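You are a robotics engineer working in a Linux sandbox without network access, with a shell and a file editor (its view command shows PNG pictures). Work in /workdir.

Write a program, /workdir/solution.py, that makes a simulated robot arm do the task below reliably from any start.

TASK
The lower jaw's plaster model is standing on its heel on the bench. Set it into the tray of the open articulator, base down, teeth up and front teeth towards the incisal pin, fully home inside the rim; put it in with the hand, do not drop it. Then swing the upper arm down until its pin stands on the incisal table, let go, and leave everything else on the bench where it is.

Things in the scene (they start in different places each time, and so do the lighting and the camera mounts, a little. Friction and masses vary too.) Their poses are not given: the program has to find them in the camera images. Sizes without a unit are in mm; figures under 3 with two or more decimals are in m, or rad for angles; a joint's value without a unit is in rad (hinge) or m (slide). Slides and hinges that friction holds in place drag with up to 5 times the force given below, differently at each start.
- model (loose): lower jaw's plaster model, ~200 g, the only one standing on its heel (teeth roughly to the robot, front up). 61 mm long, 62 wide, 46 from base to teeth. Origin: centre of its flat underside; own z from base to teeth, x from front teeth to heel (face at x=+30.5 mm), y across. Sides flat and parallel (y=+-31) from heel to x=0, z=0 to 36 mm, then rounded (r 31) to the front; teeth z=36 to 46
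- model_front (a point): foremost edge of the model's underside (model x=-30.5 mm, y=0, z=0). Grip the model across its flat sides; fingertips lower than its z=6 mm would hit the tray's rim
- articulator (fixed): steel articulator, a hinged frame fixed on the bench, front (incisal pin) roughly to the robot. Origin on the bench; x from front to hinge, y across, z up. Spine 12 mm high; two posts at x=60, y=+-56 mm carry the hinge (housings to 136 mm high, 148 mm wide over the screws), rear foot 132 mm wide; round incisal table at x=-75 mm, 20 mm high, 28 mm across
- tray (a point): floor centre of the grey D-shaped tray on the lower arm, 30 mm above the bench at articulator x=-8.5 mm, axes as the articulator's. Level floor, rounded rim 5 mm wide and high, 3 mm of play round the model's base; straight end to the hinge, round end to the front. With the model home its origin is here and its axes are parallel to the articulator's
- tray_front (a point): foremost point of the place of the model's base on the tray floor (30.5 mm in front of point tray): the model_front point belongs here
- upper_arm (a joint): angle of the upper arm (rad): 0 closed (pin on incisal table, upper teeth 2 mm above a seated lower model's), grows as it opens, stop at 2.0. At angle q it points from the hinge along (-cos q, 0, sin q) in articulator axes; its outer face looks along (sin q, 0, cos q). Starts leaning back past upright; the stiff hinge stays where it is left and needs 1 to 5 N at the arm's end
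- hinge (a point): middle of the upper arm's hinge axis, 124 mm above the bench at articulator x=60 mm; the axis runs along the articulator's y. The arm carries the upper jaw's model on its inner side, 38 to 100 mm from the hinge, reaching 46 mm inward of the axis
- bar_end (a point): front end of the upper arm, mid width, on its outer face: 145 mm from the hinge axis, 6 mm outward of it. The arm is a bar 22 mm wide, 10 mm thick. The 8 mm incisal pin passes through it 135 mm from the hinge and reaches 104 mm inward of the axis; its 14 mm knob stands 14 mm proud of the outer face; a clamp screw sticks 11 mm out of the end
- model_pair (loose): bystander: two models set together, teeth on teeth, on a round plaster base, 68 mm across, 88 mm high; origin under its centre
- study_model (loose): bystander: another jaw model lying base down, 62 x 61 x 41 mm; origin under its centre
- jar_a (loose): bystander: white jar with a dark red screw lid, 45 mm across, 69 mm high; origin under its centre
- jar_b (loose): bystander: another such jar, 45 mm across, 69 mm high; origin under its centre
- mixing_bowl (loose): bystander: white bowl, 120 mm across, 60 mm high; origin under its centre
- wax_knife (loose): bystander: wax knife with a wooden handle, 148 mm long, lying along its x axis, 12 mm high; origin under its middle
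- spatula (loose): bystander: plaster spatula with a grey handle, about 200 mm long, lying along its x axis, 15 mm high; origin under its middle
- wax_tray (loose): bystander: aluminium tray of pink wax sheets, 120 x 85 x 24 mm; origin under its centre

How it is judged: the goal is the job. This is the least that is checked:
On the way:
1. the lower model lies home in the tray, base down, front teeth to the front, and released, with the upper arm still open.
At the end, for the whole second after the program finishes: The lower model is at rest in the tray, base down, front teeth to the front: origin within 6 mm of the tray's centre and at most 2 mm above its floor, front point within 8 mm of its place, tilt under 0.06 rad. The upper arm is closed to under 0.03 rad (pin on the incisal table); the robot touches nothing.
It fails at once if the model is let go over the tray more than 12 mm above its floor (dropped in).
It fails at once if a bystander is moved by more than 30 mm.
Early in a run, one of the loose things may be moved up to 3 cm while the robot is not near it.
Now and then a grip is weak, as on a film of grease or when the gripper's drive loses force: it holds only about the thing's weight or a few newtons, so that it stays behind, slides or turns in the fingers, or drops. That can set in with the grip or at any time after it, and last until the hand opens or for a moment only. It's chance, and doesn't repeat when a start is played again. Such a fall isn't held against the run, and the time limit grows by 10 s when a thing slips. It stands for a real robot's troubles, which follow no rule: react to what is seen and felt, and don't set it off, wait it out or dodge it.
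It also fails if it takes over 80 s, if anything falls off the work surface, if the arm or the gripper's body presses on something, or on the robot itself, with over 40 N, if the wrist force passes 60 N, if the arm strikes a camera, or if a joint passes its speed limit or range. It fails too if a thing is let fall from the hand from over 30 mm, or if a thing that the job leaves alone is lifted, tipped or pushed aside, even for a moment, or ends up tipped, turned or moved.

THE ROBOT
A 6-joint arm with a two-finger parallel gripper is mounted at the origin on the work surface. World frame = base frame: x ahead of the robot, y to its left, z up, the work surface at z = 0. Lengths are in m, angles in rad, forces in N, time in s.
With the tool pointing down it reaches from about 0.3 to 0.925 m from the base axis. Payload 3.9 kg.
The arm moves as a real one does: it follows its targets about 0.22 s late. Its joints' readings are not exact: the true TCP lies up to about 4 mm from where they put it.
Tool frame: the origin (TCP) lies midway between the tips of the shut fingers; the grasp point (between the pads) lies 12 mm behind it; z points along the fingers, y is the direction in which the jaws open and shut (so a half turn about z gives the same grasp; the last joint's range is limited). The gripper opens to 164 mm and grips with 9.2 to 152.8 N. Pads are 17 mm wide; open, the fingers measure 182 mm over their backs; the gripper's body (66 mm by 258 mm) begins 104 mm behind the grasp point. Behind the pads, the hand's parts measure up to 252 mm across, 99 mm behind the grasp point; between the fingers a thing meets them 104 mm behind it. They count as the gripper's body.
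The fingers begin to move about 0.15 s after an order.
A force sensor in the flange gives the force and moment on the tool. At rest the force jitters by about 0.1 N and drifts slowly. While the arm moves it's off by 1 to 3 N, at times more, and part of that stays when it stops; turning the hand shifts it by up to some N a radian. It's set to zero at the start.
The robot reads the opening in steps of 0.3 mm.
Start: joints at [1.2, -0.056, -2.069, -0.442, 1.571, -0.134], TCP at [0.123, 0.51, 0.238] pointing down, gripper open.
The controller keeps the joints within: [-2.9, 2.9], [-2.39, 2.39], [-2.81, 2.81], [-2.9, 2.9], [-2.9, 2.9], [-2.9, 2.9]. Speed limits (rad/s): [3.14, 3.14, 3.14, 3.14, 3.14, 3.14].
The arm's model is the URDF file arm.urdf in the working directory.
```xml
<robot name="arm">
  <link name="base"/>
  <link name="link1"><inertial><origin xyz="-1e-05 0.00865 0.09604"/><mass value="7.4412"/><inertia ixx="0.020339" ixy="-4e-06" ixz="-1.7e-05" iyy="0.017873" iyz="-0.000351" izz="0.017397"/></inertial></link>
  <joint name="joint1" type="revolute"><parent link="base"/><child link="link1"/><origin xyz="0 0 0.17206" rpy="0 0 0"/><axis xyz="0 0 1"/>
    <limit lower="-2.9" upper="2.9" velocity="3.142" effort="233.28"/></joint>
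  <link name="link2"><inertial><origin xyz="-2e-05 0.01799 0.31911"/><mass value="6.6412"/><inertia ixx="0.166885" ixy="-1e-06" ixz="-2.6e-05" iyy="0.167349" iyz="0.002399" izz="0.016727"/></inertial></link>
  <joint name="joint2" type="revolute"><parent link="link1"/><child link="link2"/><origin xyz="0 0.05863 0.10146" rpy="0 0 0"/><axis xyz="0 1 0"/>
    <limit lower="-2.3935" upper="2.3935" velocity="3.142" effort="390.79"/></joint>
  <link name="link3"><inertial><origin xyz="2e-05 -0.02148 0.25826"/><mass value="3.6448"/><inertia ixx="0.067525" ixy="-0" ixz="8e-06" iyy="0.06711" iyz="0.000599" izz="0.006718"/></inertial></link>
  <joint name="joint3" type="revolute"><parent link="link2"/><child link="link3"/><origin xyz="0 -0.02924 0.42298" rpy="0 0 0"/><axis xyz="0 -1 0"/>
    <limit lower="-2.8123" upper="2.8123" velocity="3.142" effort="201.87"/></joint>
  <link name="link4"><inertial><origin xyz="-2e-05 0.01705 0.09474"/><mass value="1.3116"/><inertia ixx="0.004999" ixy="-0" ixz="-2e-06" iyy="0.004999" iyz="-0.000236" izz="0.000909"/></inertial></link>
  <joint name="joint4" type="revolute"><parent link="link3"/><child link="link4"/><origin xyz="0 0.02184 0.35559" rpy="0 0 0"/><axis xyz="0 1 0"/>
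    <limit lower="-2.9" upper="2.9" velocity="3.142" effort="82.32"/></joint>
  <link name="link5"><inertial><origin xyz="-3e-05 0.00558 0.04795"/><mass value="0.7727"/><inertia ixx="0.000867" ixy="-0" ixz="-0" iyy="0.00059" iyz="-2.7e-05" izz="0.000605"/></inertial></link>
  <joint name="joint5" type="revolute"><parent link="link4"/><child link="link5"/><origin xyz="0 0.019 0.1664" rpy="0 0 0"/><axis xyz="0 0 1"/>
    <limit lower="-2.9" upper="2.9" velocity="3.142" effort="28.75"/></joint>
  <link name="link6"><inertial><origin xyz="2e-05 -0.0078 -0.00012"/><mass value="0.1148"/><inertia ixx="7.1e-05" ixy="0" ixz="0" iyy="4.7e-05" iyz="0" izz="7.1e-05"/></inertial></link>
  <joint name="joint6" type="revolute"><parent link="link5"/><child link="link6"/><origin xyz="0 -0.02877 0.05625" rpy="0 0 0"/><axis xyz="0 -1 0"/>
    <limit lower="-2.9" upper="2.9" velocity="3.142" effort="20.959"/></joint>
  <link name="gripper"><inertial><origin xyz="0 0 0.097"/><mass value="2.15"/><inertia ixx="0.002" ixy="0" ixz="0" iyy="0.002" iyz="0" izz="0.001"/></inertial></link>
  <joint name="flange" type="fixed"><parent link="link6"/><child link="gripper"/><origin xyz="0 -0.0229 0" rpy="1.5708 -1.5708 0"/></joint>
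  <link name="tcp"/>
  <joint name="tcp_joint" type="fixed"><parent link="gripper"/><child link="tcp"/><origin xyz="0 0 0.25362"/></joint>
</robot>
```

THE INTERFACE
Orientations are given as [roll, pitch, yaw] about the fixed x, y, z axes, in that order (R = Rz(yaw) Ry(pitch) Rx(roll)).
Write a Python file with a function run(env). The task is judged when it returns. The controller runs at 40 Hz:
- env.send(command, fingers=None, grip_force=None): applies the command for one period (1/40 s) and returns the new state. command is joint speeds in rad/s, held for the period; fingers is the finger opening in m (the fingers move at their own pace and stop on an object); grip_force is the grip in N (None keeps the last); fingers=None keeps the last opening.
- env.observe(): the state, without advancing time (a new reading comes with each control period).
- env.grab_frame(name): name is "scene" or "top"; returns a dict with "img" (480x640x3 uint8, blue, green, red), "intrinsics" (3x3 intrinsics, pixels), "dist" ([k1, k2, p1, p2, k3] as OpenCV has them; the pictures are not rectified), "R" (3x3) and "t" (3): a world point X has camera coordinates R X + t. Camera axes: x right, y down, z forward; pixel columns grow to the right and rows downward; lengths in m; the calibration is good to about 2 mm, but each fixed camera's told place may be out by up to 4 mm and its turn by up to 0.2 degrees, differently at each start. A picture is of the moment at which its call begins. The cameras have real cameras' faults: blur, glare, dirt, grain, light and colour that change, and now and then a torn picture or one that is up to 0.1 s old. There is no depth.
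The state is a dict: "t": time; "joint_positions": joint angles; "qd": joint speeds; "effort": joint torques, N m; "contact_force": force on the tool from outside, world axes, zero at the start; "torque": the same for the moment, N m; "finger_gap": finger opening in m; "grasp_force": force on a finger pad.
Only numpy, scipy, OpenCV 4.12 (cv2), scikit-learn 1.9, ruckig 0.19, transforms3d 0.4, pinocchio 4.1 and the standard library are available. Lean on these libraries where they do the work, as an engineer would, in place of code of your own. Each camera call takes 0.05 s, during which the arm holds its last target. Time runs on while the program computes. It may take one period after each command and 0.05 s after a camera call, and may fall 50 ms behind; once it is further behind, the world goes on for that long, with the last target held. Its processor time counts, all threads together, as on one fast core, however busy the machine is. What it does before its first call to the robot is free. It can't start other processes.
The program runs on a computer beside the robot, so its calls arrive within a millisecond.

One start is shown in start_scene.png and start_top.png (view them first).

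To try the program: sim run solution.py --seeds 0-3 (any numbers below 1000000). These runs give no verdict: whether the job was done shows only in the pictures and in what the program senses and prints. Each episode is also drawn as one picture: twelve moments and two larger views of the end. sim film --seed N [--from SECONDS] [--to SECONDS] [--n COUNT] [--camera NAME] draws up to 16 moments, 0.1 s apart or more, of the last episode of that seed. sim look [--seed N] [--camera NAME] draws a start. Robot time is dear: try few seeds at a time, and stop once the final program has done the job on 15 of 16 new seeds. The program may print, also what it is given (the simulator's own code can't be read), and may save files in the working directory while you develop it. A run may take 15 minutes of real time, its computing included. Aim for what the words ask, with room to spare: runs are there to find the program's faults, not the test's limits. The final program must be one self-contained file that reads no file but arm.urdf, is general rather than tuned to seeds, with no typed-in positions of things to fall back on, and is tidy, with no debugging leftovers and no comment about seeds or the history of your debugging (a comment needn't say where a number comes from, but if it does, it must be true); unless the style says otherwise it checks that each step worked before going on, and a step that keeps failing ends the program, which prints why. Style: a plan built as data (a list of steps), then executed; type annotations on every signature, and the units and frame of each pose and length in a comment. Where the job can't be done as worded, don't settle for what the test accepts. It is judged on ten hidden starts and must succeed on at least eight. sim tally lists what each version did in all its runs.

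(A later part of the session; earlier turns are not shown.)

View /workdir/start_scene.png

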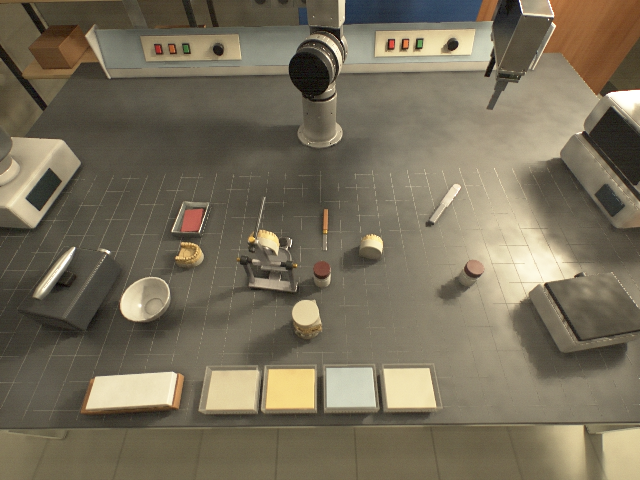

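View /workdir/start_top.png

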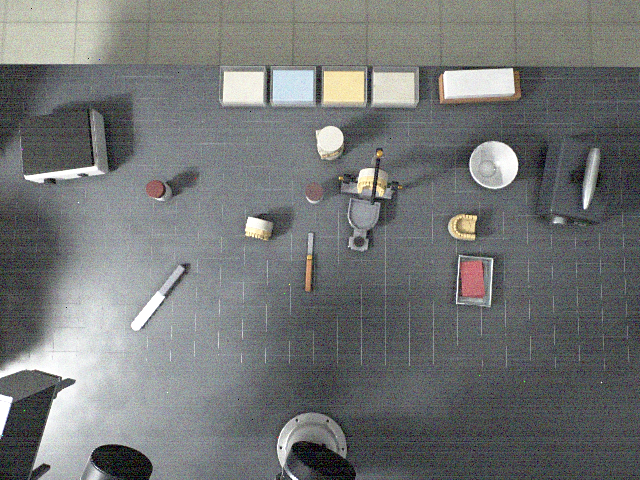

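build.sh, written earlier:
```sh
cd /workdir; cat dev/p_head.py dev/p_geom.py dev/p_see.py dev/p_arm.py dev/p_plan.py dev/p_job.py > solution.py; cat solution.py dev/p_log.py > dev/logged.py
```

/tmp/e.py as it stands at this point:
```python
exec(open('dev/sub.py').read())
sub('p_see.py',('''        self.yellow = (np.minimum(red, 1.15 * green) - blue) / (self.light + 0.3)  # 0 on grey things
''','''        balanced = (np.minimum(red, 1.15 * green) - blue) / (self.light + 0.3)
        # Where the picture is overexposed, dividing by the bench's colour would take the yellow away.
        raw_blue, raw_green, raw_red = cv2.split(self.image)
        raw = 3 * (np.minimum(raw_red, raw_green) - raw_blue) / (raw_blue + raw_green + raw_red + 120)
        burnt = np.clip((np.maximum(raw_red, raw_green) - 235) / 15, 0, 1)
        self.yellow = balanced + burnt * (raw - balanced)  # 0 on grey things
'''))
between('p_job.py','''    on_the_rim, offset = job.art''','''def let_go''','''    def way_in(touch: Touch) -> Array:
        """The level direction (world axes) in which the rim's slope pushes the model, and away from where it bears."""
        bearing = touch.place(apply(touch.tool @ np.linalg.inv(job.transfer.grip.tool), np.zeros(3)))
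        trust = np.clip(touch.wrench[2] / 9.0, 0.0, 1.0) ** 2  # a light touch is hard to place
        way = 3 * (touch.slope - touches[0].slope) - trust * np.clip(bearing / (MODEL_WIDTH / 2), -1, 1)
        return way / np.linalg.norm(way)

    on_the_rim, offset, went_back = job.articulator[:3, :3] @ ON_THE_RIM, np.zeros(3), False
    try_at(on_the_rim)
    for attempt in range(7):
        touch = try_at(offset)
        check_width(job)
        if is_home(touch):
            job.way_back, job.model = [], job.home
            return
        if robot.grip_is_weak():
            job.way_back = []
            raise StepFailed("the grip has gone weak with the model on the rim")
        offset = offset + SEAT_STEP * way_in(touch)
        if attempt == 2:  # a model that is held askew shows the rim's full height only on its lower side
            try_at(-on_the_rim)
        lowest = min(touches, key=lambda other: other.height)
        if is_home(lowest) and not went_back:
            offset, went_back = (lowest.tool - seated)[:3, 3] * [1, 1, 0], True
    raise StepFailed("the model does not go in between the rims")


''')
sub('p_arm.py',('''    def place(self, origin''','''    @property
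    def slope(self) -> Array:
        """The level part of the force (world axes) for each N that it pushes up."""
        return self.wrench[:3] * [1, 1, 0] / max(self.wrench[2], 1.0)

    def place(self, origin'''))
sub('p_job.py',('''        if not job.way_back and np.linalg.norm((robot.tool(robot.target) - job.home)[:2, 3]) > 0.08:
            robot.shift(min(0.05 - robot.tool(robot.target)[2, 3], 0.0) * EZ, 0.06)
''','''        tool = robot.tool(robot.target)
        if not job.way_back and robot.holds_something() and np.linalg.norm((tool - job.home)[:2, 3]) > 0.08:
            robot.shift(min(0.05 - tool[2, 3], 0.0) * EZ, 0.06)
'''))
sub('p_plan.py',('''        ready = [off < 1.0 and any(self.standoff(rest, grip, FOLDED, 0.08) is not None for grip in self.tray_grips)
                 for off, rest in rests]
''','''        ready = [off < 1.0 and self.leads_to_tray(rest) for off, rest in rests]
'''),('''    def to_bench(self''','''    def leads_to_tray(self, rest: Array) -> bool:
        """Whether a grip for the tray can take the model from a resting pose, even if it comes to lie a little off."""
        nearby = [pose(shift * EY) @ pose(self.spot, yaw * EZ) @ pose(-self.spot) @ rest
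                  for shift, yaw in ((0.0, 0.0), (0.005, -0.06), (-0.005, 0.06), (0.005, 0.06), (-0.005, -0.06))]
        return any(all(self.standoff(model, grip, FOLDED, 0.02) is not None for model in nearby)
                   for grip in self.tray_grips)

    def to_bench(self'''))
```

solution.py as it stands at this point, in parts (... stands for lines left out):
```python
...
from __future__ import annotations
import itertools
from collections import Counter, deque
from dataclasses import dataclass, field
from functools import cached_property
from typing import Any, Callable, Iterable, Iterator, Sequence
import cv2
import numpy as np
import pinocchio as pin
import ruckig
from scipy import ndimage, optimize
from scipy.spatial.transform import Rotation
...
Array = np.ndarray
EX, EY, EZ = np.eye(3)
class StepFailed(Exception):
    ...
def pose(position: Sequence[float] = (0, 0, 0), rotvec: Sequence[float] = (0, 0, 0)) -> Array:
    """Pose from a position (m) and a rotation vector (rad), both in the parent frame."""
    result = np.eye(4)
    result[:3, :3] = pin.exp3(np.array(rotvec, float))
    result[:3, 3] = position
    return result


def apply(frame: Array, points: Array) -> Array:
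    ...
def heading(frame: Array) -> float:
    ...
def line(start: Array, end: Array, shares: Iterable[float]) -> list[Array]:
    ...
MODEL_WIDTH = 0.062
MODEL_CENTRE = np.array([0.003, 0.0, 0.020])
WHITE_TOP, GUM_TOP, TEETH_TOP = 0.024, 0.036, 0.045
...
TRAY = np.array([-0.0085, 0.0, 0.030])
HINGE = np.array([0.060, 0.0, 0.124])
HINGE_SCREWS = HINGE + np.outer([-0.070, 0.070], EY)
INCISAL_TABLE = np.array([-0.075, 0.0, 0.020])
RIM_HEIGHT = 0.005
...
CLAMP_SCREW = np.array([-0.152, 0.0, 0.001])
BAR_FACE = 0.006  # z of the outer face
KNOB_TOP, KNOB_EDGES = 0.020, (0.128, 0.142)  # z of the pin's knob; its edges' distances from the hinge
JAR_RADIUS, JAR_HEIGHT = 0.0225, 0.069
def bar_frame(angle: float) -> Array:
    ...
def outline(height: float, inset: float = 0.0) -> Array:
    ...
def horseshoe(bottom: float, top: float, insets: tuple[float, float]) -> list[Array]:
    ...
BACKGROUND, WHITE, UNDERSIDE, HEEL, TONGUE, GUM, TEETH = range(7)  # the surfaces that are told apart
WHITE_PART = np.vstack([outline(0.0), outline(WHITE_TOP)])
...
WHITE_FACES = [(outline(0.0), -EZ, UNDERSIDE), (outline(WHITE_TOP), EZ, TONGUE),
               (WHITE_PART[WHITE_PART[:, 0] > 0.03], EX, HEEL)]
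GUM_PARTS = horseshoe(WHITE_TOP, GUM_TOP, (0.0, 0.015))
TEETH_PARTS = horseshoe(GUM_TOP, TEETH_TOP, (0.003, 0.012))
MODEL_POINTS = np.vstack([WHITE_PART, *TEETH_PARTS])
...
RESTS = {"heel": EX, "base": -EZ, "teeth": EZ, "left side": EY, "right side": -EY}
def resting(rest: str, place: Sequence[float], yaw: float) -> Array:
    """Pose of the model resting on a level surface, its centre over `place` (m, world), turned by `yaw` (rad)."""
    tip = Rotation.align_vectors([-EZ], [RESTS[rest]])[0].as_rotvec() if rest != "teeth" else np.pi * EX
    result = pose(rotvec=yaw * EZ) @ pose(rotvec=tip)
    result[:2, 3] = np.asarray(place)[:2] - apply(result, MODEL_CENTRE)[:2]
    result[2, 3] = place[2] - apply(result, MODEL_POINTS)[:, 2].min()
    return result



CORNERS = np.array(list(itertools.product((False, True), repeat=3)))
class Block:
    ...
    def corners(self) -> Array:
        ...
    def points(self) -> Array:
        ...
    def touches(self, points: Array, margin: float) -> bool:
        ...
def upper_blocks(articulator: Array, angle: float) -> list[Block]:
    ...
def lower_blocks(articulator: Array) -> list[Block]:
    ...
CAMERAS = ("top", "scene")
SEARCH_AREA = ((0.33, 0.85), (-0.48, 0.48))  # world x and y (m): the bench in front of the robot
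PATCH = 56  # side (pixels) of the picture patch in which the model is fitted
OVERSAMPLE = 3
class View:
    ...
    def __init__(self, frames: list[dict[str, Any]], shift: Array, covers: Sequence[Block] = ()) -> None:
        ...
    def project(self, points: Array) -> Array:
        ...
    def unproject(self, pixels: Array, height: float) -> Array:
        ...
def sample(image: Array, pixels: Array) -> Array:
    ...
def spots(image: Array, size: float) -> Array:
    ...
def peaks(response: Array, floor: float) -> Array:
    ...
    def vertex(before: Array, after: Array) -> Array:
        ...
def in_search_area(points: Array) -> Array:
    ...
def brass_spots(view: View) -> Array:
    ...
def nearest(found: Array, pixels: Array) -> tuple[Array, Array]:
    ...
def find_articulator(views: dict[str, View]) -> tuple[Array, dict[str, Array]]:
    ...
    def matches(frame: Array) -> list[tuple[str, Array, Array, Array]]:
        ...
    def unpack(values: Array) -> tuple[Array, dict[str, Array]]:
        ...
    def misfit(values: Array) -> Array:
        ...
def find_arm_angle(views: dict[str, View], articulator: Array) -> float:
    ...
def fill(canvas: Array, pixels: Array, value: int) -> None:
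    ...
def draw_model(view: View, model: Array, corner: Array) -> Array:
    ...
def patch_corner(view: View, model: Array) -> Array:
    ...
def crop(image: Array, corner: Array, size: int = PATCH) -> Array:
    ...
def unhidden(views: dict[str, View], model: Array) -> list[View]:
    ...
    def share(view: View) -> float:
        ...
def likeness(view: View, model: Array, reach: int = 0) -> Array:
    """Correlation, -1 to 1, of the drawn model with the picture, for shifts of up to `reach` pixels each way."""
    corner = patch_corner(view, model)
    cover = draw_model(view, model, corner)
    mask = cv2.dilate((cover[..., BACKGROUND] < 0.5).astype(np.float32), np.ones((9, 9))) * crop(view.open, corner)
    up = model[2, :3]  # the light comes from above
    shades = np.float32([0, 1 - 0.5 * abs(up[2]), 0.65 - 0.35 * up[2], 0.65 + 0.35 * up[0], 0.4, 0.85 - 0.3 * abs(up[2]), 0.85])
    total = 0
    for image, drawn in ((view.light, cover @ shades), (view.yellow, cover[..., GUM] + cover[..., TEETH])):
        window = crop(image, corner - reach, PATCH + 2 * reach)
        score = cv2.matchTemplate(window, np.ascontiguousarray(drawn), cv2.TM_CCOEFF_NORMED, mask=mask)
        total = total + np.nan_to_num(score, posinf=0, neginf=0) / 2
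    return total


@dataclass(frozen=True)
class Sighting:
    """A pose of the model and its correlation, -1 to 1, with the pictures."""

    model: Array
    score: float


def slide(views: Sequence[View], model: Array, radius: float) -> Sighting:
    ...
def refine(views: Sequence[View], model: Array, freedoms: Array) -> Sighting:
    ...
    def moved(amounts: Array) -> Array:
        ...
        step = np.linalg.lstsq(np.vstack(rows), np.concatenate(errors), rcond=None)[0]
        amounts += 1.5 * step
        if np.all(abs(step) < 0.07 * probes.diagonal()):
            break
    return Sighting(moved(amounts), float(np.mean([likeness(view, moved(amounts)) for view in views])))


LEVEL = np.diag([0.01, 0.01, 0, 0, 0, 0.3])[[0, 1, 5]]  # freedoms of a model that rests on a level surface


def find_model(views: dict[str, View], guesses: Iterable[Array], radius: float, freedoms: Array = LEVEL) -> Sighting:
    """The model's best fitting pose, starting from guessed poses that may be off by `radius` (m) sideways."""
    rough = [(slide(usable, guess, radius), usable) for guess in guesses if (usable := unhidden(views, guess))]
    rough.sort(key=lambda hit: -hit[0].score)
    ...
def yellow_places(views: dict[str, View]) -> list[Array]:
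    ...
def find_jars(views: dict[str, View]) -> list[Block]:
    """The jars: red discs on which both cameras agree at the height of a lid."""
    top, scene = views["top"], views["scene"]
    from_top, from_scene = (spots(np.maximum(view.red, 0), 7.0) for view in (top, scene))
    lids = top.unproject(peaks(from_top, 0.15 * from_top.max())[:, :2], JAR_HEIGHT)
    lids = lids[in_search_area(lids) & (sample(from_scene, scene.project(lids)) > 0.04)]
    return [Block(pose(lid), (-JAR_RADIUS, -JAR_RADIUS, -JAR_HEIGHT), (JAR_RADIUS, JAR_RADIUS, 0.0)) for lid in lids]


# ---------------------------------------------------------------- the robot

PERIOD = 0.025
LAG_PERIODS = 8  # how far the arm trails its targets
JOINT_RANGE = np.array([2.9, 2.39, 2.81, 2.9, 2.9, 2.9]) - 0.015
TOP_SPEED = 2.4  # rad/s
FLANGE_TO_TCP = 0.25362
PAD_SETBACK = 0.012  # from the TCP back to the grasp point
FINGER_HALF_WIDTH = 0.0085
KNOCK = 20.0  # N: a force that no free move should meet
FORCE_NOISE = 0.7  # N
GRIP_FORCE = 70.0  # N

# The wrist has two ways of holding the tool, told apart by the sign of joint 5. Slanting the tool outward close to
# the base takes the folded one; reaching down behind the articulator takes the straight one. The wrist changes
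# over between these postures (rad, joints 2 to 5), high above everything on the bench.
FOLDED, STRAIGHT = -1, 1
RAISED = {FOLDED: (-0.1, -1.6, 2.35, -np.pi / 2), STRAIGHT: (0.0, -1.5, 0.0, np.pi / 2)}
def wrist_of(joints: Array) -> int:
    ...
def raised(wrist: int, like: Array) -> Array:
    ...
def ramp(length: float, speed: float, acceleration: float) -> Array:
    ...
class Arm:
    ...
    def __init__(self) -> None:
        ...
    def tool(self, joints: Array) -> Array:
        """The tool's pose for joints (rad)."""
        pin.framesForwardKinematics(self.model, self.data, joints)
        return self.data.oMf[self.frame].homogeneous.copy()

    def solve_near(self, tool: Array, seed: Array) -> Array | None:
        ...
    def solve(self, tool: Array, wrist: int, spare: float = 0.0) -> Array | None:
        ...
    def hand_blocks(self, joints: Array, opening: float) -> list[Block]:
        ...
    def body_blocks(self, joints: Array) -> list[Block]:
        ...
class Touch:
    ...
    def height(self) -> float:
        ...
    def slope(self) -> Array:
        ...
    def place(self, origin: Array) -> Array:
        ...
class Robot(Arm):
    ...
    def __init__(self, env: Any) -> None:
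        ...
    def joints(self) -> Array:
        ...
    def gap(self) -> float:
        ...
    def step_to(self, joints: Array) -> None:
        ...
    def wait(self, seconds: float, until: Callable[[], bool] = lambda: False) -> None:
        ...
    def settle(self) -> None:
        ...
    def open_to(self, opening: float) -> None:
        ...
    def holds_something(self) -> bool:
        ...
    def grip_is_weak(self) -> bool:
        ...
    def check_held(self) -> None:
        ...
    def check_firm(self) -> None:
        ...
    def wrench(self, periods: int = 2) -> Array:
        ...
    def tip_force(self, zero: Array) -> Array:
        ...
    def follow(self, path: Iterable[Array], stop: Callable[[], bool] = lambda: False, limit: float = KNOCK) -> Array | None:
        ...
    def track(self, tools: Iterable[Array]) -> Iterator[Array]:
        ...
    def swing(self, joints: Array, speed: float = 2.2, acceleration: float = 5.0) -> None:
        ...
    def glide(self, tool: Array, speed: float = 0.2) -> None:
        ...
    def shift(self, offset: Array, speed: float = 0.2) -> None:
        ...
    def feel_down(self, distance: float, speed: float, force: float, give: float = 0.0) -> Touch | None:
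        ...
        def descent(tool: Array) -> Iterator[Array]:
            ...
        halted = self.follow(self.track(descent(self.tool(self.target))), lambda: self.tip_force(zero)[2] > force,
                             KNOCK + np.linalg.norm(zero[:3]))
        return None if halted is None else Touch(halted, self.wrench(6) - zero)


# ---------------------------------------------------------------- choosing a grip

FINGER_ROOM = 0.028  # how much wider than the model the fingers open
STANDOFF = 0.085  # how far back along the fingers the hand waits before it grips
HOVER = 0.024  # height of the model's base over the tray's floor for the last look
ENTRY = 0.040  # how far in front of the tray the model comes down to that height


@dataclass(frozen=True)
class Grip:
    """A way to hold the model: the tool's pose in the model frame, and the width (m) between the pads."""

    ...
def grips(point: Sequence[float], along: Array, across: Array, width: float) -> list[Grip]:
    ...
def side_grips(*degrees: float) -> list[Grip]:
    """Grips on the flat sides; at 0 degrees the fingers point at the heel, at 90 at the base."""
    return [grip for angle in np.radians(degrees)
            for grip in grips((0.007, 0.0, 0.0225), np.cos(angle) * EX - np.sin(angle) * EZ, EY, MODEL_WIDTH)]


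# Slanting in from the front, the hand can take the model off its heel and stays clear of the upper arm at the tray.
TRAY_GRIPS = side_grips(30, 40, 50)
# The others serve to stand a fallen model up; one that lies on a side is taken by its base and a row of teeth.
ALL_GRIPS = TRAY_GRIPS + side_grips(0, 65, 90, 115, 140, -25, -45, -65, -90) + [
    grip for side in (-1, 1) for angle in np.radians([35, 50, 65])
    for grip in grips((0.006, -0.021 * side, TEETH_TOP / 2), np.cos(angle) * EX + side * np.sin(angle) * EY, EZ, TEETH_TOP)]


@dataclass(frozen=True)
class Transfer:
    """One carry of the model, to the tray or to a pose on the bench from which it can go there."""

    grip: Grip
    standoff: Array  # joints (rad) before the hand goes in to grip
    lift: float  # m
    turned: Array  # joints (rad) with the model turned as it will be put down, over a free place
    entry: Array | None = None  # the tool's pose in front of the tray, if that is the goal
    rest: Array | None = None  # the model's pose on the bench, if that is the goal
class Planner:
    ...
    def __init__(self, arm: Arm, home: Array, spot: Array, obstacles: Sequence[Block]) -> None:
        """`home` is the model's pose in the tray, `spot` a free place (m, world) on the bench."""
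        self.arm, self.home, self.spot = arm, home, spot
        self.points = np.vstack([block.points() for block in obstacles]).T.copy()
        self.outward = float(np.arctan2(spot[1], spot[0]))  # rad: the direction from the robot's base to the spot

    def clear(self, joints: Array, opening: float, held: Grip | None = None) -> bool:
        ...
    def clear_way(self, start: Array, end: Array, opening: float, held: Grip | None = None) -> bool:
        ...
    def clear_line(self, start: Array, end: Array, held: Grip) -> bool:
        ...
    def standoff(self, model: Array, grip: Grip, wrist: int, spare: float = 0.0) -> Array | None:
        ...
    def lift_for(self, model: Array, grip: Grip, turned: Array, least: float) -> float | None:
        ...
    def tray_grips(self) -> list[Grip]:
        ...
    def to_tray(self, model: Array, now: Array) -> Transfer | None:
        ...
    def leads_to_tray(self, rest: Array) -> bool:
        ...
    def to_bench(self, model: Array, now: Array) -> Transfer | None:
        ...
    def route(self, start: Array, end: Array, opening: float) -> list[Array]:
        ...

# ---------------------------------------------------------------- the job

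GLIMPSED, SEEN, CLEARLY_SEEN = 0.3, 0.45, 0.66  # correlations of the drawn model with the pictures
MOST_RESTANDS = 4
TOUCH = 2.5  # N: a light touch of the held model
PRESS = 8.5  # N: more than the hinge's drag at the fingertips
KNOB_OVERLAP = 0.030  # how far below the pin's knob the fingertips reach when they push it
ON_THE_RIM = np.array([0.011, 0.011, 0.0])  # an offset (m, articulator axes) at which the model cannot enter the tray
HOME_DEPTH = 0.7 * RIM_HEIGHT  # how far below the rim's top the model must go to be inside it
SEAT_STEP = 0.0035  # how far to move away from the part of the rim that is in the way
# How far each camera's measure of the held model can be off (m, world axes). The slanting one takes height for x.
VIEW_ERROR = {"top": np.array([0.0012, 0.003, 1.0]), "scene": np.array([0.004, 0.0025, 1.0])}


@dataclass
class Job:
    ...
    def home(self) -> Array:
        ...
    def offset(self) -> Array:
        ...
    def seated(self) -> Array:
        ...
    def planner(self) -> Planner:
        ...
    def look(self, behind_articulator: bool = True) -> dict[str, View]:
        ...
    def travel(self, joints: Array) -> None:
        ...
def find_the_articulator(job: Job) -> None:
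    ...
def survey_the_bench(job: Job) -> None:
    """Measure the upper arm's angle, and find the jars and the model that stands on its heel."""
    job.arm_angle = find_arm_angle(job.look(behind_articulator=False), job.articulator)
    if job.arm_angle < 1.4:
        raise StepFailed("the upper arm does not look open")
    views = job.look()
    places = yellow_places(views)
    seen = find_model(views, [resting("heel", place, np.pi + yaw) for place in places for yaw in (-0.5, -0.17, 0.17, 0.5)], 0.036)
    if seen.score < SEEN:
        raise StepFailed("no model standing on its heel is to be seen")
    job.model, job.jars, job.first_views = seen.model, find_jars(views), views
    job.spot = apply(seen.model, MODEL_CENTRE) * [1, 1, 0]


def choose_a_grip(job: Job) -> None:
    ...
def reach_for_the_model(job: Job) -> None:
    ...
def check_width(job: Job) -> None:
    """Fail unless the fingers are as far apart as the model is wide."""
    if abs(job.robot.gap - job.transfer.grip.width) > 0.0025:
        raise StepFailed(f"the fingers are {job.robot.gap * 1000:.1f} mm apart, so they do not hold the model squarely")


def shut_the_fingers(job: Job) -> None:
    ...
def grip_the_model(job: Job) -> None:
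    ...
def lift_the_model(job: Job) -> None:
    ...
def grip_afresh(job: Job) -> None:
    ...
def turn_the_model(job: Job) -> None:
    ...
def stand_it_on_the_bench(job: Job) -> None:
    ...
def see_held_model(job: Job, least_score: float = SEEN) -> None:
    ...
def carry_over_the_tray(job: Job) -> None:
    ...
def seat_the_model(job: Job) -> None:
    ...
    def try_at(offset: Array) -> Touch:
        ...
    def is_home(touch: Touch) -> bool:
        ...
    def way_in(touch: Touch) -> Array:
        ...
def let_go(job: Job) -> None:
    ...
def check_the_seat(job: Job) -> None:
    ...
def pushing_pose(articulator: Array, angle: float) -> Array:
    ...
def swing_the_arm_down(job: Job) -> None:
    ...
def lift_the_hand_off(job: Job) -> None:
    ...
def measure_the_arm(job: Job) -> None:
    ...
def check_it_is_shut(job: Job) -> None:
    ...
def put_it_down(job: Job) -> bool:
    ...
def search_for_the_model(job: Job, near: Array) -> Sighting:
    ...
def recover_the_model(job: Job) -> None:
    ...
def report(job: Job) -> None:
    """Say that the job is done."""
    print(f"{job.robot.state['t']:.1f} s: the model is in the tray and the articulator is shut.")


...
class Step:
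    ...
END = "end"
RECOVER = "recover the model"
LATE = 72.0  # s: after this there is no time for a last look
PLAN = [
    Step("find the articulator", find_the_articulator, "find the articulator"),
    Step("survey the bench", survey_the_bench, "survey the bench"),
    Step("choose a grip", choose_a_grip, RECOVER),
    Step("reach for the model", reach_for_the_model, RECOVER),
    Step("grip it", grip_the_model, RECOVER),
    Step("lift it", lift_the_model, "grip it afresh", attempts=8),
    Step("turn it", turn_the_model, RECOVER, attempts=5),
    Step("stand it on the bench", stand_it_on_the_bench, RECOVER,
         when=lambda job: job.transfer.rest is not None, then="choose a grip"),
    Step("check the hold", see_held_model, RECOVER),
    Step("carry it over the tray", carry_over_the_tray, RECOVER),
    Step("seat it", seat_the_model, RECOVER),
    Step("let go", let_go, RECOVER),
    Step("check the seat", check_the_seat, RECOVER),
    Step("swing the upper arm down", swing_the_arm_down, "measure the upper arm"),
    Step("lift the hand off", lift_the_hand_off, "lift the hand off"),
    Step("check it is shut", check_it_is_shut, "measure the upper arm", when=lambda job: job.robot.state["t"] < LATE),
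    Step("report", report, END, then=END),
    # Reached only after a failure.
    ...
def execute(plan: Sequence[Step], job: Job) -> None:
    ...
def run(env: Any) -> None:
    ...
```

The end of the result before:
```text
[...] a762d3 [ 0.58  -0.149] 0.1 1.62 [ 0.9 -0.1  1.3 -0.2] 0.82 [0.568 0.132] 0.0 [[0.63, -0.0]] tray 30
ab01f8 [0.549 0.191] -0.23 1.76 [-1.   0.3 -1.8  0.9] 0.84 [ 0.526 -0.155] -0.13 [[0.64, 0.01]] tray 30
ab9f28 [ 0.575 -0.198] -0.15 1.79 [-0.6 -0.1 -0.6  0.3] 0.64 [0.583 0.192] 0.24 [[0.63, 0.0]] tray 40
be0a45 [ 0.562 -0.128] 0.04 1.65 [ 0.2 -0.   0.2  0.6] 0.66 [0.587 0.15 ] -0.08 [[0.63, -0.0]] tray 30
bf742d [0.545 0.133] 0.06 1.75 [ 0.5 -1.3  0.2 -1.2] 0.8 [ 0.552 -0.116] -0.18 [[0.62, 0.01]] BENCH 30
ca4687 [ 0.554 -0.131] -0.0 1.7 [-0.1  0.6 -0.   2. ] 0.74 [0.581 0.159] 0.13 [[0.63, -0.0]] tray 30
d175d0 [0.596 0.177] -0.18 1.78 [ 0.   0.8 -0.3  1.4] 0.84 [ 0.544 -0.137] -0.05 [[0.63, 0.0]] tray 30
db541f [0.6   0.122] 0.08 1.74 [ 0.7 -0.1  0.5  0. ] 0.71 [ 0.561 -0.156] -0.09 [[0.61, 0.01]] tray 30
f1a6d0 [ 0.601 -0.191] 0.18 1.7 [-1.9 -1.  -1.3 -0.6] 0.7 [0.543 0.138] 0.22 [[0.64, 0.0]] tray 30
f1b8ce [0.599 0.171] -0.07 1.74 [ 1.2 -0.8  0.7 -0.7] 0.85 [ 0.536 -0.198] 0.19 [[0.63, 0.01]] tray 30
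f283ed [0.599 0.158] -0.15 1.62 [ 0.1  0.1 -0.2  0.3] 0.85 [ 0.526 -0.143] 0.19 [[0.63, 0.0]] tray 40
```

```bash
cd /workdir && OMP_NUM_THREADS=1 python3 dev/t11.py start 200 5; OMP_NUM_THREADS=1 python3 dev/t11.py fall 40 5 | tail -3; awk 'length>120{print FILENAME":"FNR": "length": "$0}' dev/p_{head,geom,see,arm,plan,job}.py; python3 - <<'EOF'
import ast,re
s=open('solution.py').read();t=ast.parse(s)
for n in ast.walk(t):
    if isinstance(n,ast.FunctionDef):
        if n.returns is None or any(a.annotation is None and a.arg!='self' for a in n.args.args+([n.args.vararg] if n.args.vararg else [])): print('unannot',n.name)
names=set()
for n in ast.walk(t):
    if isinstance(n,ast.Name) and isinstance(n.ctx,ast.Store): names.add(n.id)
    if isinstance(n,(ast.FunctionDef,ast.ClassDef)): names.add(n.name)
    if isinstance(n,ast.alias): names.add(n.asname or n.name)
print([x for x in names if len(re.findall(r'\b'+re.escape(x)+r'\b',s))<2])
EOF
```

```text
[(('heel', 0), 174), (('heel', 1), 26)]
right side choose 0 no grip that leads to the tray is within reach and clear of the other things [ 0.559 -0.131] 0.1 1.71 [0.547 0.11  0.031] [ 0.21 -0.1  -1.6   2.35 -1.57  0.  ]
teeth choose 0 no grip that leads to the tray is within reach and clear of the other things [ 0.581 -0.183] 0.01 1.74 [0.519 0.124 0.025] [ 0.25 -0.1  -1.6   2.35 -1.57  0.  ]
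[(('base', 0), 3), (('base', 1), 4), (('heel', 0), 1), (('heel', 1), 9), (('left side', 1), 4), (('left side', 2), 3), (('right side', 'FAIL', 'choose'), 1), (('right side', 1), 4), (('right side', 2), 4), (('teeth', 'FAIL', 'choose'), 1), (('teeth', 1), 3), (('teeth', 2), 3)]
dev/p_see.py:159: 126:     white = [(WHITE_PART, WHITE)] + [(face, surface) for face, normal, surface in WHITE_FACES if (eye - face[0]) @ normal > 0]
dev/p_see.py:197: 128:     shades = np.float32([0, 1 - 0.5 * abs(up[2]), 0.65 - 0.35 * up[2], 0.65 + 0.35 * up[0], 0.4, 0.85 - 0.3 * abs(up[2]), 0.85])
dev/p_arm.py:209: 124:     def follow(self, path: Iterable[Array], stop: Callable[[], bool] = lambda: False, limit: float = KNOCK) -> Array | None:
dev/p_plan.py:36: 124:     for grip in grips((0.006, -0.021 * side, TEETH_TOP / 2), np.cos(angle) * EX + side * np.sin(angle) * EY, EZ, TEETH_TOP)]
dev/p_plan.py:100: 128:             if joints is not None and self.clear(joints, grip.width, grip) and self.clear_way(joints, turned, grip.width, grip):
dev/p_job.py:45: 122:         return np.average([offset for _, offset in self.offsets], 0, [VIEW_ERROR[name] ** -2 for name, _ in self.offsets])
dev/p_job.py:85: 130:     seen = find_model(views, [resting("heel", place, np.pi + yaw) for place in places for yaw in (-0.5, -0.17, 0.17, 0.5)], 0.036)
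dev/p_job.py:200: 128:         raise StepFailed(f"the model has moved in the fingers ({slid * 1000:.0f} mm, {turned:.2f} rad, match {best.score:.2f})")
dev/p_job.py:303: 128:     over = pose((max(apply(job.articulator @ bar_frame(job.arm_angle), CLAMP_SCREW)[2] + 0.03 - first[2, 3], 0.0)) * EZ) @ first
dev/p_job.py:369: 129:         if np.linalg.norm(place - job.spot) < 0.08 or find_model(job.first_views, [seen.model], 0.036).score < seen.score - 0.12:
['annotations', 'run']
```

```bash
cd /workdir && cat > /tmp/e.py <<'EOF'
exec(open('dev/sub.py').read())
sub('p_geom.py',('''    return result



CORNERS''','''    return result


CORNERS'''))
sub('p_see.py',('''    white = [(WHITE_PART, WHITE)] + [(face, surface) for face, normal, surface in WHITE_FACES if (eye - face[0]) @ normal > 0]
''','''    facing = [(face, surface) for face, normal, surface in WHITE_FACES if (eye - face[0]) @ normal > 0]
    white = [(WHITE_PART, WHITE)] + facing
'''),('''    shades = np.float32([0, 1 - 0.5 * abs(up[2]), 0.65 - 0.35 * up[2], 0.65 + 0.35 * up[0], 0.4, 0.85 - 0.3 * abs(up[2]), 0.85])
''','''    shade = {WHITE: 1 - 0.5 * abs(up[2]), UNDERSIDE: 0.65 - 0.35 * up[2], HEEL: 0.65 + 0.35 * up[0],
             TONGUE: 0.4, GUM: 0.85 - 0.3 * abs(up[2]), TEETH: 0.85, BACKGROUND: 0.0}
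    shades = np.float32([shade[surface] for surface in sorted(shade)])
'''),('''"""The jars: red discs on which both cameras agree at the height of a lid."""''','''"""The jars: red spots on which both cameras agree at the height of a lid. The pink wax may pass for one."""'''),
('''LEVEL = np.diag([0.01, 0.01, 0, 0, 0, 0.3])[[0, 1, 5]]  # freedoms of a model that rests on a level surface''','''LEVEL = np.diag([0.01, 0.01, 0, 0, 0, 0.3])[[0, 1, 5]]  # freedoms (m, rad) of a model resting on a level surface'''),
('''"""A pose of the model and its correlation''','''"""A pose of the model (world) and its correlation'''))
sub('p_arm.py',('''stop: Callable[[], bool] = lambda: False, limit: float = KNOCK) -> Array | None:''','''stop: Callable[[], bool] = lambda: False,
               limit: float = KNOCK) -> Array | None:'''),
('FLANGE_TO_TCP = 0.25362\n','FLANGE_TO_TCP = 0.25362  # m, along the tool\'s z\n'),
('PAD_SETBACK = 0.012  # from the TCP back to the grasp point','PAD_SETBACK = 0.012  # m, from the TCP back to the grasp point'),
('FINGER_HALF_WIDTH = 0.0085\n','FINGER_HALF_WIDTH = 0.0085  # m, along the tool\'s x\n'),
('PERIOD = 0.025\n','PERIOD = 0.025  # s\n'),('2.9, 2.9, 2.9]) - 0.015\n','2.9, 2.9, 2.9]) - 0.015  # rad, either way\n'),
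('"""The tool\'s pose for joints (rad)."""','"""The tool\'s pose (world) for joints (rad)."""'))
sub('p_plan.py',('''    for grip in grips((0.006, -0.021 * side, TEETH_TOP / 2), np.cos(angle) * EX + side * np.sin(angle) * EY, EZ, TEETH_TOP)]''',
'''    for grip in grips((0.006, -0.021 * side, TEETH_TOP / 2), np.cos(angle) * EX + side * np.sin(angle) * EY,
                      EZ, TEETH_TOP)]'''),
('''            if joints is not None and self.clear(joints, grip.width, grip) and self.clear_way(joints, turned, grip.width, grip):
                return float(lift)''','''            if joints is not None and self.clear(joints, grip.width, grip):
                if self.clear_way(joints, turned, grip.width, grip):
                    return float(lift)'''),
('0.028  # how much wider','0.028  # m: how much wider'),('0.085  # how far back','0.085  # m: how far back'),('0.024  # height of','0.024  # m: height of'),('0.040  # how far in front of the tray the model comes down to that height','0.040  # m: how far in front of the tray (articulator -x) the model starts its way in'),
('''    lift: float  # m
''','''    lift: float  # m, straight up, before the model is turned
'''),
("the tool's pose in front of the tray, if","the tool's pose (world) from which it goes in over the tray, if"),("the model's pose on the bench, if","the model's pose (world) on the bench, if"),
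('''"""`home` is the model's pose in the tray,''','''"""`home` is the model's pose (world) in the tray,'''))
sub('p_job.py',('''        return np.average([offset for _, offset in self.offsets], 0, [VIEW_ERROR[name] ** -2 for name, _ in self.offsets])
''','''        names, offsets = zip(*self.offsets)
        return np.average(offsets, axis=0, weights=[VIEW_ERROR[name] ** -2 for name in names])
'''),('''    places = yellow_places(views)
    seen = find_model(views, [resting("heel", place, np.pi + yaw) for place in places for yaw in (-0.5, -0.17, 0.17, 0.5)], 0.036)
''','''    yaws = np.pi + np.array([-0.5, -0.17, 0.17, 0.5])  # its teeth are roughly to the robot
    seen = find_model(views, [resting("heel", place, yaw) for place in yellow_places(views) for yaw in yaws], 0.036)
'''),('''        raise StepFailed(f"the model has moved in the fingers ({slid * 1000:.0f} mm, {turned:.2f} rad, match {best.score:.2f})")
''','''        raise StepFailed("the model has moved in the fingers "
                         f"({slid * 1000:.0f} mm, {turned:.2f} rad, match {best.score:.2f})")
'''),('''    over = pose((max(apply(job.articulator @ bar_frame(job.arm_angle), CLAMP_SCREW)[2] + 0.03 - first[2, 3], 0.0)) * EZ) @ first
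''','''    above_arm = apply(job.articulator @ bar_frame(job.arm_angle), CLAMP_SCREW)[2] + 0.03
    over = pose(max(above_arm - first[2, 3], 0.0) * EZ) @ first
'''),('''        if np.linalg.norm(place - job.spot) < 0.08 or find_model(job.first_views, [seen.model], 0.036).score < seen.score - 0.12:
''','''        at_its_place = np.linalg.norm(place - job.spot) < 0.08
        if at_its_place or find_model(job.first_views, [seen.model], 0.036).score < seen.score - 0.12:
'''),
('0.030  # how far below','0.030  # m: how far below'),("RIM_HEIGHT  # how far below","RIM_HEIGHT  # m: how far below"),('0.0035  # how far to move','0.0035  # m: how far to move'),
('''        raise StepFailed(f"the fingers are {job.robot.gap * 1000:.1f} mm apart, so they do not hold the model squarely")''','''        raise StepFailed(f"the fingers are {job.robot.gap * 1000:.1f} mm apart: they do not hold the model squarely")'''),
('''    """Say that the job is done."""
    print(f"{job.robot.state['t']:.1f} s: the model is in the tray and the articulator is shut.")''','''    """Say that the job is done."""
    print(f"{job.robot.state['t']:.1f} s: the model is in the tray and the articulator is shut.")'''))
sub('p_head.py',('MODEL','MODEL')) if False else None
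EOF
python3 /tmp/e.py && sh dev/build.sh && awk 'length>120{print FNR": "length": "$0}' solution.py; time sim run dev/logged.py --seeds 300-303
```

```text
seed 300: ran (49.23 s, 1.33 s of it while the program computed)
  peaks (forces smoothed over 0.04 s; joint_speed as a share of its limit): {'wrist_N': 26.42, 'joint_speed': 0.7}
  printed:
       fit 0.79 views [1.0, 1.0] at [0.566 0.164 0.028] down [ 1. -0. -0.]
      0.2 survey the bench (array([ 0.592, -0.134]), -0.13, 'q', 1.725, 3) dF 0.9 gap 164.0 gf 0
      1.3 choose a grip BENCH 50 [ 0.24  0.41 -1.84  1.59 -1.45  0.1 ] 0.015 [ 0.36  0.67 -1.55  1.68 -1.18  0.36]
       fit 0.79 views [1.0, 1.0] d [-7.8 13.1] rot [-0.001  0.     0.   ]
       fit 0.79 views [1.0, 1.0] d [ 0.  -0.1] rot [ 0.004 -0.    -0.   ]
      1.3 reach for the model  dF 6.8 gap 90.1 gf 0
      8.0 grip it  dF 2.5 gap 61.7 gf 0
     10.8 lift it  dF 4.1 gap 61.7 gf 70
     11.2 turn it  dF 1.8 gap 61.7 gf 70
       feel 16.0 [-71.2 305.  -27.3] F [-3.1  0.9 11.7]
     11.8 stand it on the bench  dF 13.1 gap 90.1 gf 0
     14.8 choose a grip tray 30 [ 0.34  0.74 -1.22  2.28 -1.34 -2.72] 0.05 [ 0.08  0.37 -1.96  1.34 -1.77 -0.12]
       fit 0.81 views [0.99, 1.0] d [1.  0.4] rot [ 0.028 -0.    -0.   ]
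     14.8 reach for the model  dF 3.0 gap 90.1 gf 0
     17.3 grip it  dF 1.9 gap 61.7 gf 0
     19.9 lift it  dF 5.0 gap 61.7 gf 70
     20.5 turn it  dF 3.4 gap 61.7 gf 70
       fit 0.66 views [0.82] d [-7.3  2.1] rot [-0.    -0.015 -0.009]
       fit 0.67 views [0.73] d [-2.4  5. ] rot [0.    0.003 0.005]
     22.4 check the hold  dF 1.4 gap 61.7 gf 70
       fit 0.69 views [0.72] d [2.7 0.8] rot [-0.     0.056 -0.003]
     22.9 carry it over the tray  dF 2.8 gap 61.7 gf 70
       feel 57.7 [11.7 10.8 11.2] F [-2.9  0.5 10.1] cop [33. 10.] off [-5.7  4. ]
       feel 52.7 [ 0.7 -0.2  6.2] F [-3.7 -0.1 10. ] cop [29. 13.] off [-5.7  4. ]
     26.0 seat it  dF 11.6 gap 61.7 gf 70
     31.0 let go  dF 10.9 gap 90.1 gf 0
       fit 0.72 views [0.92, 0.14] d [-0.5  1.1] rot [ 0.    -0.    -0.024]
     32.3 check the seat  dF 5.6 gap 90.1 gf 0
       feel 132.1 [-45.2   3.5  85.6] F [-16.8   2.6  16. ]
     33.8 swing the upper arm down  dF 26.9 gap 0.6 gf 0
     45.8 check it is shut (array([ 0.592, -0.134]), -0.13, 'q', 0.025, 3) dF 6.0 gap 0.6 gf 0
    47.6 s: the model is in the tray and the articulator is shut.
    log 1e3faa
seed 301: ran (43.39 s, 1.14 s of it while the program computed)
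  peaks (forces smoothed over 0.04 s; joint_speed as a share of its limit): {'wrist_N': 20.78, 'joint_speed': 0.7}
  printed:
       fit 0.80 views [1.0, 1.0] at [0.548 0.14  0.028] down [ 1. -0. -0.]
      0.2 survey the bench (array([ 0.602, -0.142]), 0.21, 'q', 1.725, 3) dF 0.7 gap 164.0 gf 0
      1.3 choose a grip tray 30 [ 0.31  0.72 -1.26  2.28 -1.29  0.52] 0.05 [-0.19  0.43 -1.93  1.43 -2.16  2.75]
       fit 0.76 views [0.94, 1.0] d [-18.7  -8. ] rot [ 0.011  0.    -0.   ]
       fit 0.79 views [1.0, 1.0] d [-0.8 -0.1] rot [-0.02  0.    0.  ]
      1.3 reach for the model  dF 11.1 gap 90.1 gf 0
      8.3 grip it  dF 1.9 gap 61.7 gf 0
     11.0 lift it  dF 4.5 gap 61.7 gf 70
     11.7 turn it  dF 4.2 gap 61.7 gf 70
       fit 0.70 views [0.85] d [-6.3  2.4] rot [-0.     0.044 -0.006]
       fit 0.74 views [0.69] d [-4.3  5.8] rot [0.    0.054 0.002]
     13.4 check the hold  dF 1.0 gap 61.7 gf 70
       fit 0.72 views [0.71] d [1.7 1.6] rot [-0.    -0.049 -0.002]
     13.9 carry it over the tray  dF 2.9 gap 61.7 gf 70
       feel 56.2 [11.4 10.6  9.7] F [-2.5 -0.7  9.5] cop [22. 27.] off [-5.3  4.9]
       feel 54.3 [ 0.5 -0.3  7.8] F [0.2 1.7 4.7] cop [  5. -28.] off [-5.3  4.9]
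       feel 55.1 [2.1 2.6 8.6] F [-4.1 -0.4  7.8] cop [27.  7.] off [-5.3  4.9]
       feel 51.3 [-1.4  2.4  4.8] F [-2.1 -0.2  6.2] cop [43. 23.] off [-5.3  4.9]
     16.9 seat it  dF 10.4 gap 61.7 gf 70
     25.8 let go  dF 6.6 gap 90.1 gf 0
       fit 0.77 views [0.98, 0.0] d [-1.1  1.8] rot [0.    0.    0.002]
     27.0 check the seat  dF 5.2 gap 90.1 gf 0
       feel 132.2 [-45.3   5.4  85.7] F [-14.2   4.8  14.3]
     28.7 swing the upper arm down  dF 22.3 gap 0.6 gf 0
     39.9 check it is shut (array([ 0.602, -0.142]), 0.21, 'q', 0.05, 3) dF 5.9 gap 0.6 gf 0
    41.8 s: the model is in the tray and the articulator is shut.
    log b5cc0d
seed 302: ran (40.04 s, 0.72 s of it while the program computed)
  peaks (forces smoothed over 0.04 s; joint_speed as a share of its limit): {'wrist_N': 22.69, 'joint_speed': 0.7}
  printed:
       fit 0.75 views [1.0, 1.0] at [0.575 0.174 0.028] down [ 1. -0. -0.]
      0.2 survey the bench (array([ 0.555, -0.181]), 0.03, 'q', 1.815, 3) dF 0.7 gap 164.0 gf 0
      1.3 choose a grip tray 30 [ 0.2   0.7  -1.27  2.23 -1.53  0.07] 0.05 [-0.1   0.48 -1.83  1.46 -2.12  2.78]
       fit 0.71 views [0.0, 1.0] d [-18.1 -22.5] rot [ 0.033  0.    -0.   ]
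       fit 0.73 views [0.0, 1.0] d [0.  0.2] rot [ 0.  0. -0.]
      1.3 reach for the model  dF 8.1 gap 90.1 gf 0
      8.1 grip it  dF 1.7 gap 61.7 gf 0
     10.5 lift it  dF 5.3 gap 61.7 gf 70
     11.1 turn it  dF 3.1 gap 61.7 gf 70
       fit 0.69 views [0.84] d [-4.5  1.8] rot [-0.    -0.001 -0.007]
       fit 0.59 views [0.68] d [ 1.7 -2.4] rot [0.    0.036 0.004]
     13.0 check the hold  dF 1.5 gap 61.7 gf 70
       fit 0.76 views [0.8] d [2.4 6.1] rot [-0.    -0.03  -0.001]
     13.5 carry it over the tray  dF 3.1 gap 61.7 gf 70
       feel 52.1 [11.5 10.6  5.6] F [-2.9 -0.4 11. ] cop [29. 20.] off [-2.8  1.1]
       feel 47.2 [ 0.5 -0.4  0.7] F [-5.2 -1.4 10.1] cop [36. 25.] off [-2.8  1.1]
     16.6 seat it  dF 13.2 gap 61.7 gf 70
     22.3 let go  dF 11.1 gap 90.1 gf 0
       fit 0.75 views [1.0, 0.09] d [0.6 3.6] rot [ 0.    -0.    -0.015]
     23.6 check the seat  dF 5.4 gap 90.1 gf 0
       feel 132.1 [-43.9   0.8  85.6] F [-15.2   4.5  15.8]
     25.1 swing the upper arm down  dF 22.8 gap 0.6 gf 0
     36.5 check it is shut (array([ 0.555, -0.181]), 0.03, 'q', 0.02, 2) dF 5.7 gap 0.6 gf 0
    38.4 s: the model is in the tray and the articulator is shut.
    log 88c1ab
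seed 303: ran (42.12 s, 0.59 s of it while the program computed)
  peaks (forces smoothed over 0.04 s; joint_speed as a share of its limit): {'wrist_N': 26.42, 'joint_speed': 0.7}
  printed:
       fit 0.78 views [1.0, 1.0] at [0.536 0.149 0.028] down [ 1. -0. -0.]
      0.2 survey the bench (array([ 0.597, -0.194]), -0.12, 'q', 1.665, 2) dF 0.7 gap 164.0 gf 0
      1.3 choose a grip tray 40 [ 0.14  0.44 -1.72  1.85 -1.58 -0.01] 0.05 [-0.12  0.48 -1.78  1.7  -2.05  2.69]
       fit 0.71 views [0.78, 1.0] d [27.  15.5] rot [ 0.014  0.    -0.   ]
       fit 0.73 views [0.0, 1.0] d [-0.   0.5] rot [ 0.018  0.    -0.   ]
      1.3 reach for the model  dF 8.6 gap 90.1 gf 0
      7.7 grip it  dF 2.3 gap 61.7 gf 0
     10.4 lift it  dF 5.3 gap 61.7 gf 70
     11.0 turn it  dF 7.5 gap 61.7 gf 70
       fit 0.66 views [0.83] d [-5.8  1.1] rot [-0.     0.037 -0.005]
       fit 0.61 views [0.67] d [-4.2  6.4] rot [ 0.    -0.006  0.004]
     12.9 check the hold  dF 1.6 gap 61.7 gf 70
       fit 0.56 views [0.71] d [1.2 0.5] rot [ 0.    -0.012  0.007]
     13.4 carry it over the tray  dF 4.7 gap 61.7 gf 70
       feel 53.0 [11.5 10.8  8.2] F [-3.2  0.1  9.6] cop [25. 22.] off [-5.1  4.4]
       feel 51.1 [ 0.6 -0.2  6.3] F [-2.7  1.2  7. ] cop [ 16. -19.] off [-5.1  4.4]
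       feel 48.0 [-1.1  2.8  3.2] F [-1.8  0.9  7.9] cop [21. 23.] off [-5.1  4.4]
     16.7 seat it  dF 11.3 gap 61.7 gf 70
     24.0 let go  dF 8.3 gap 90.1 gf 0
       fit 0.76 views [0.98, 0.23] d [-0.3  2.5] rot [0.    0.    0.005]
     25.2 check the seat  dF 4.2 gap 90.1 gf 0
       feel 132.1 [-44.    3.5  87.4] F [-16.1   4.1  14.8]
     26.7 swing the upper arm down  dF 28.1 gap 0.6 gf 0
     38.5 check it is shut (array([ 0.597, -0.194]), -0.12, 'q', 0.025, 2) dF 7.0 gap 0.6 gf 0
    40.5 s: the model is in the tray and the articulator is shut.
    log bd1174
seed 300 drawn, picture: /workdir/pics/film_72_300.png
seed 301 drawn, picture: /workdir/pics/film_72_301.png
seed 302 drawn, picture: /workdir/pics/film_72_302.png
seed 303 drawn, picture: /workdir/pics/film_72_303.png
4 run

real	3m33.584s
user	0m0.073s
sys	0m0.026s
```

View /workdir/pics/film_72_300.png

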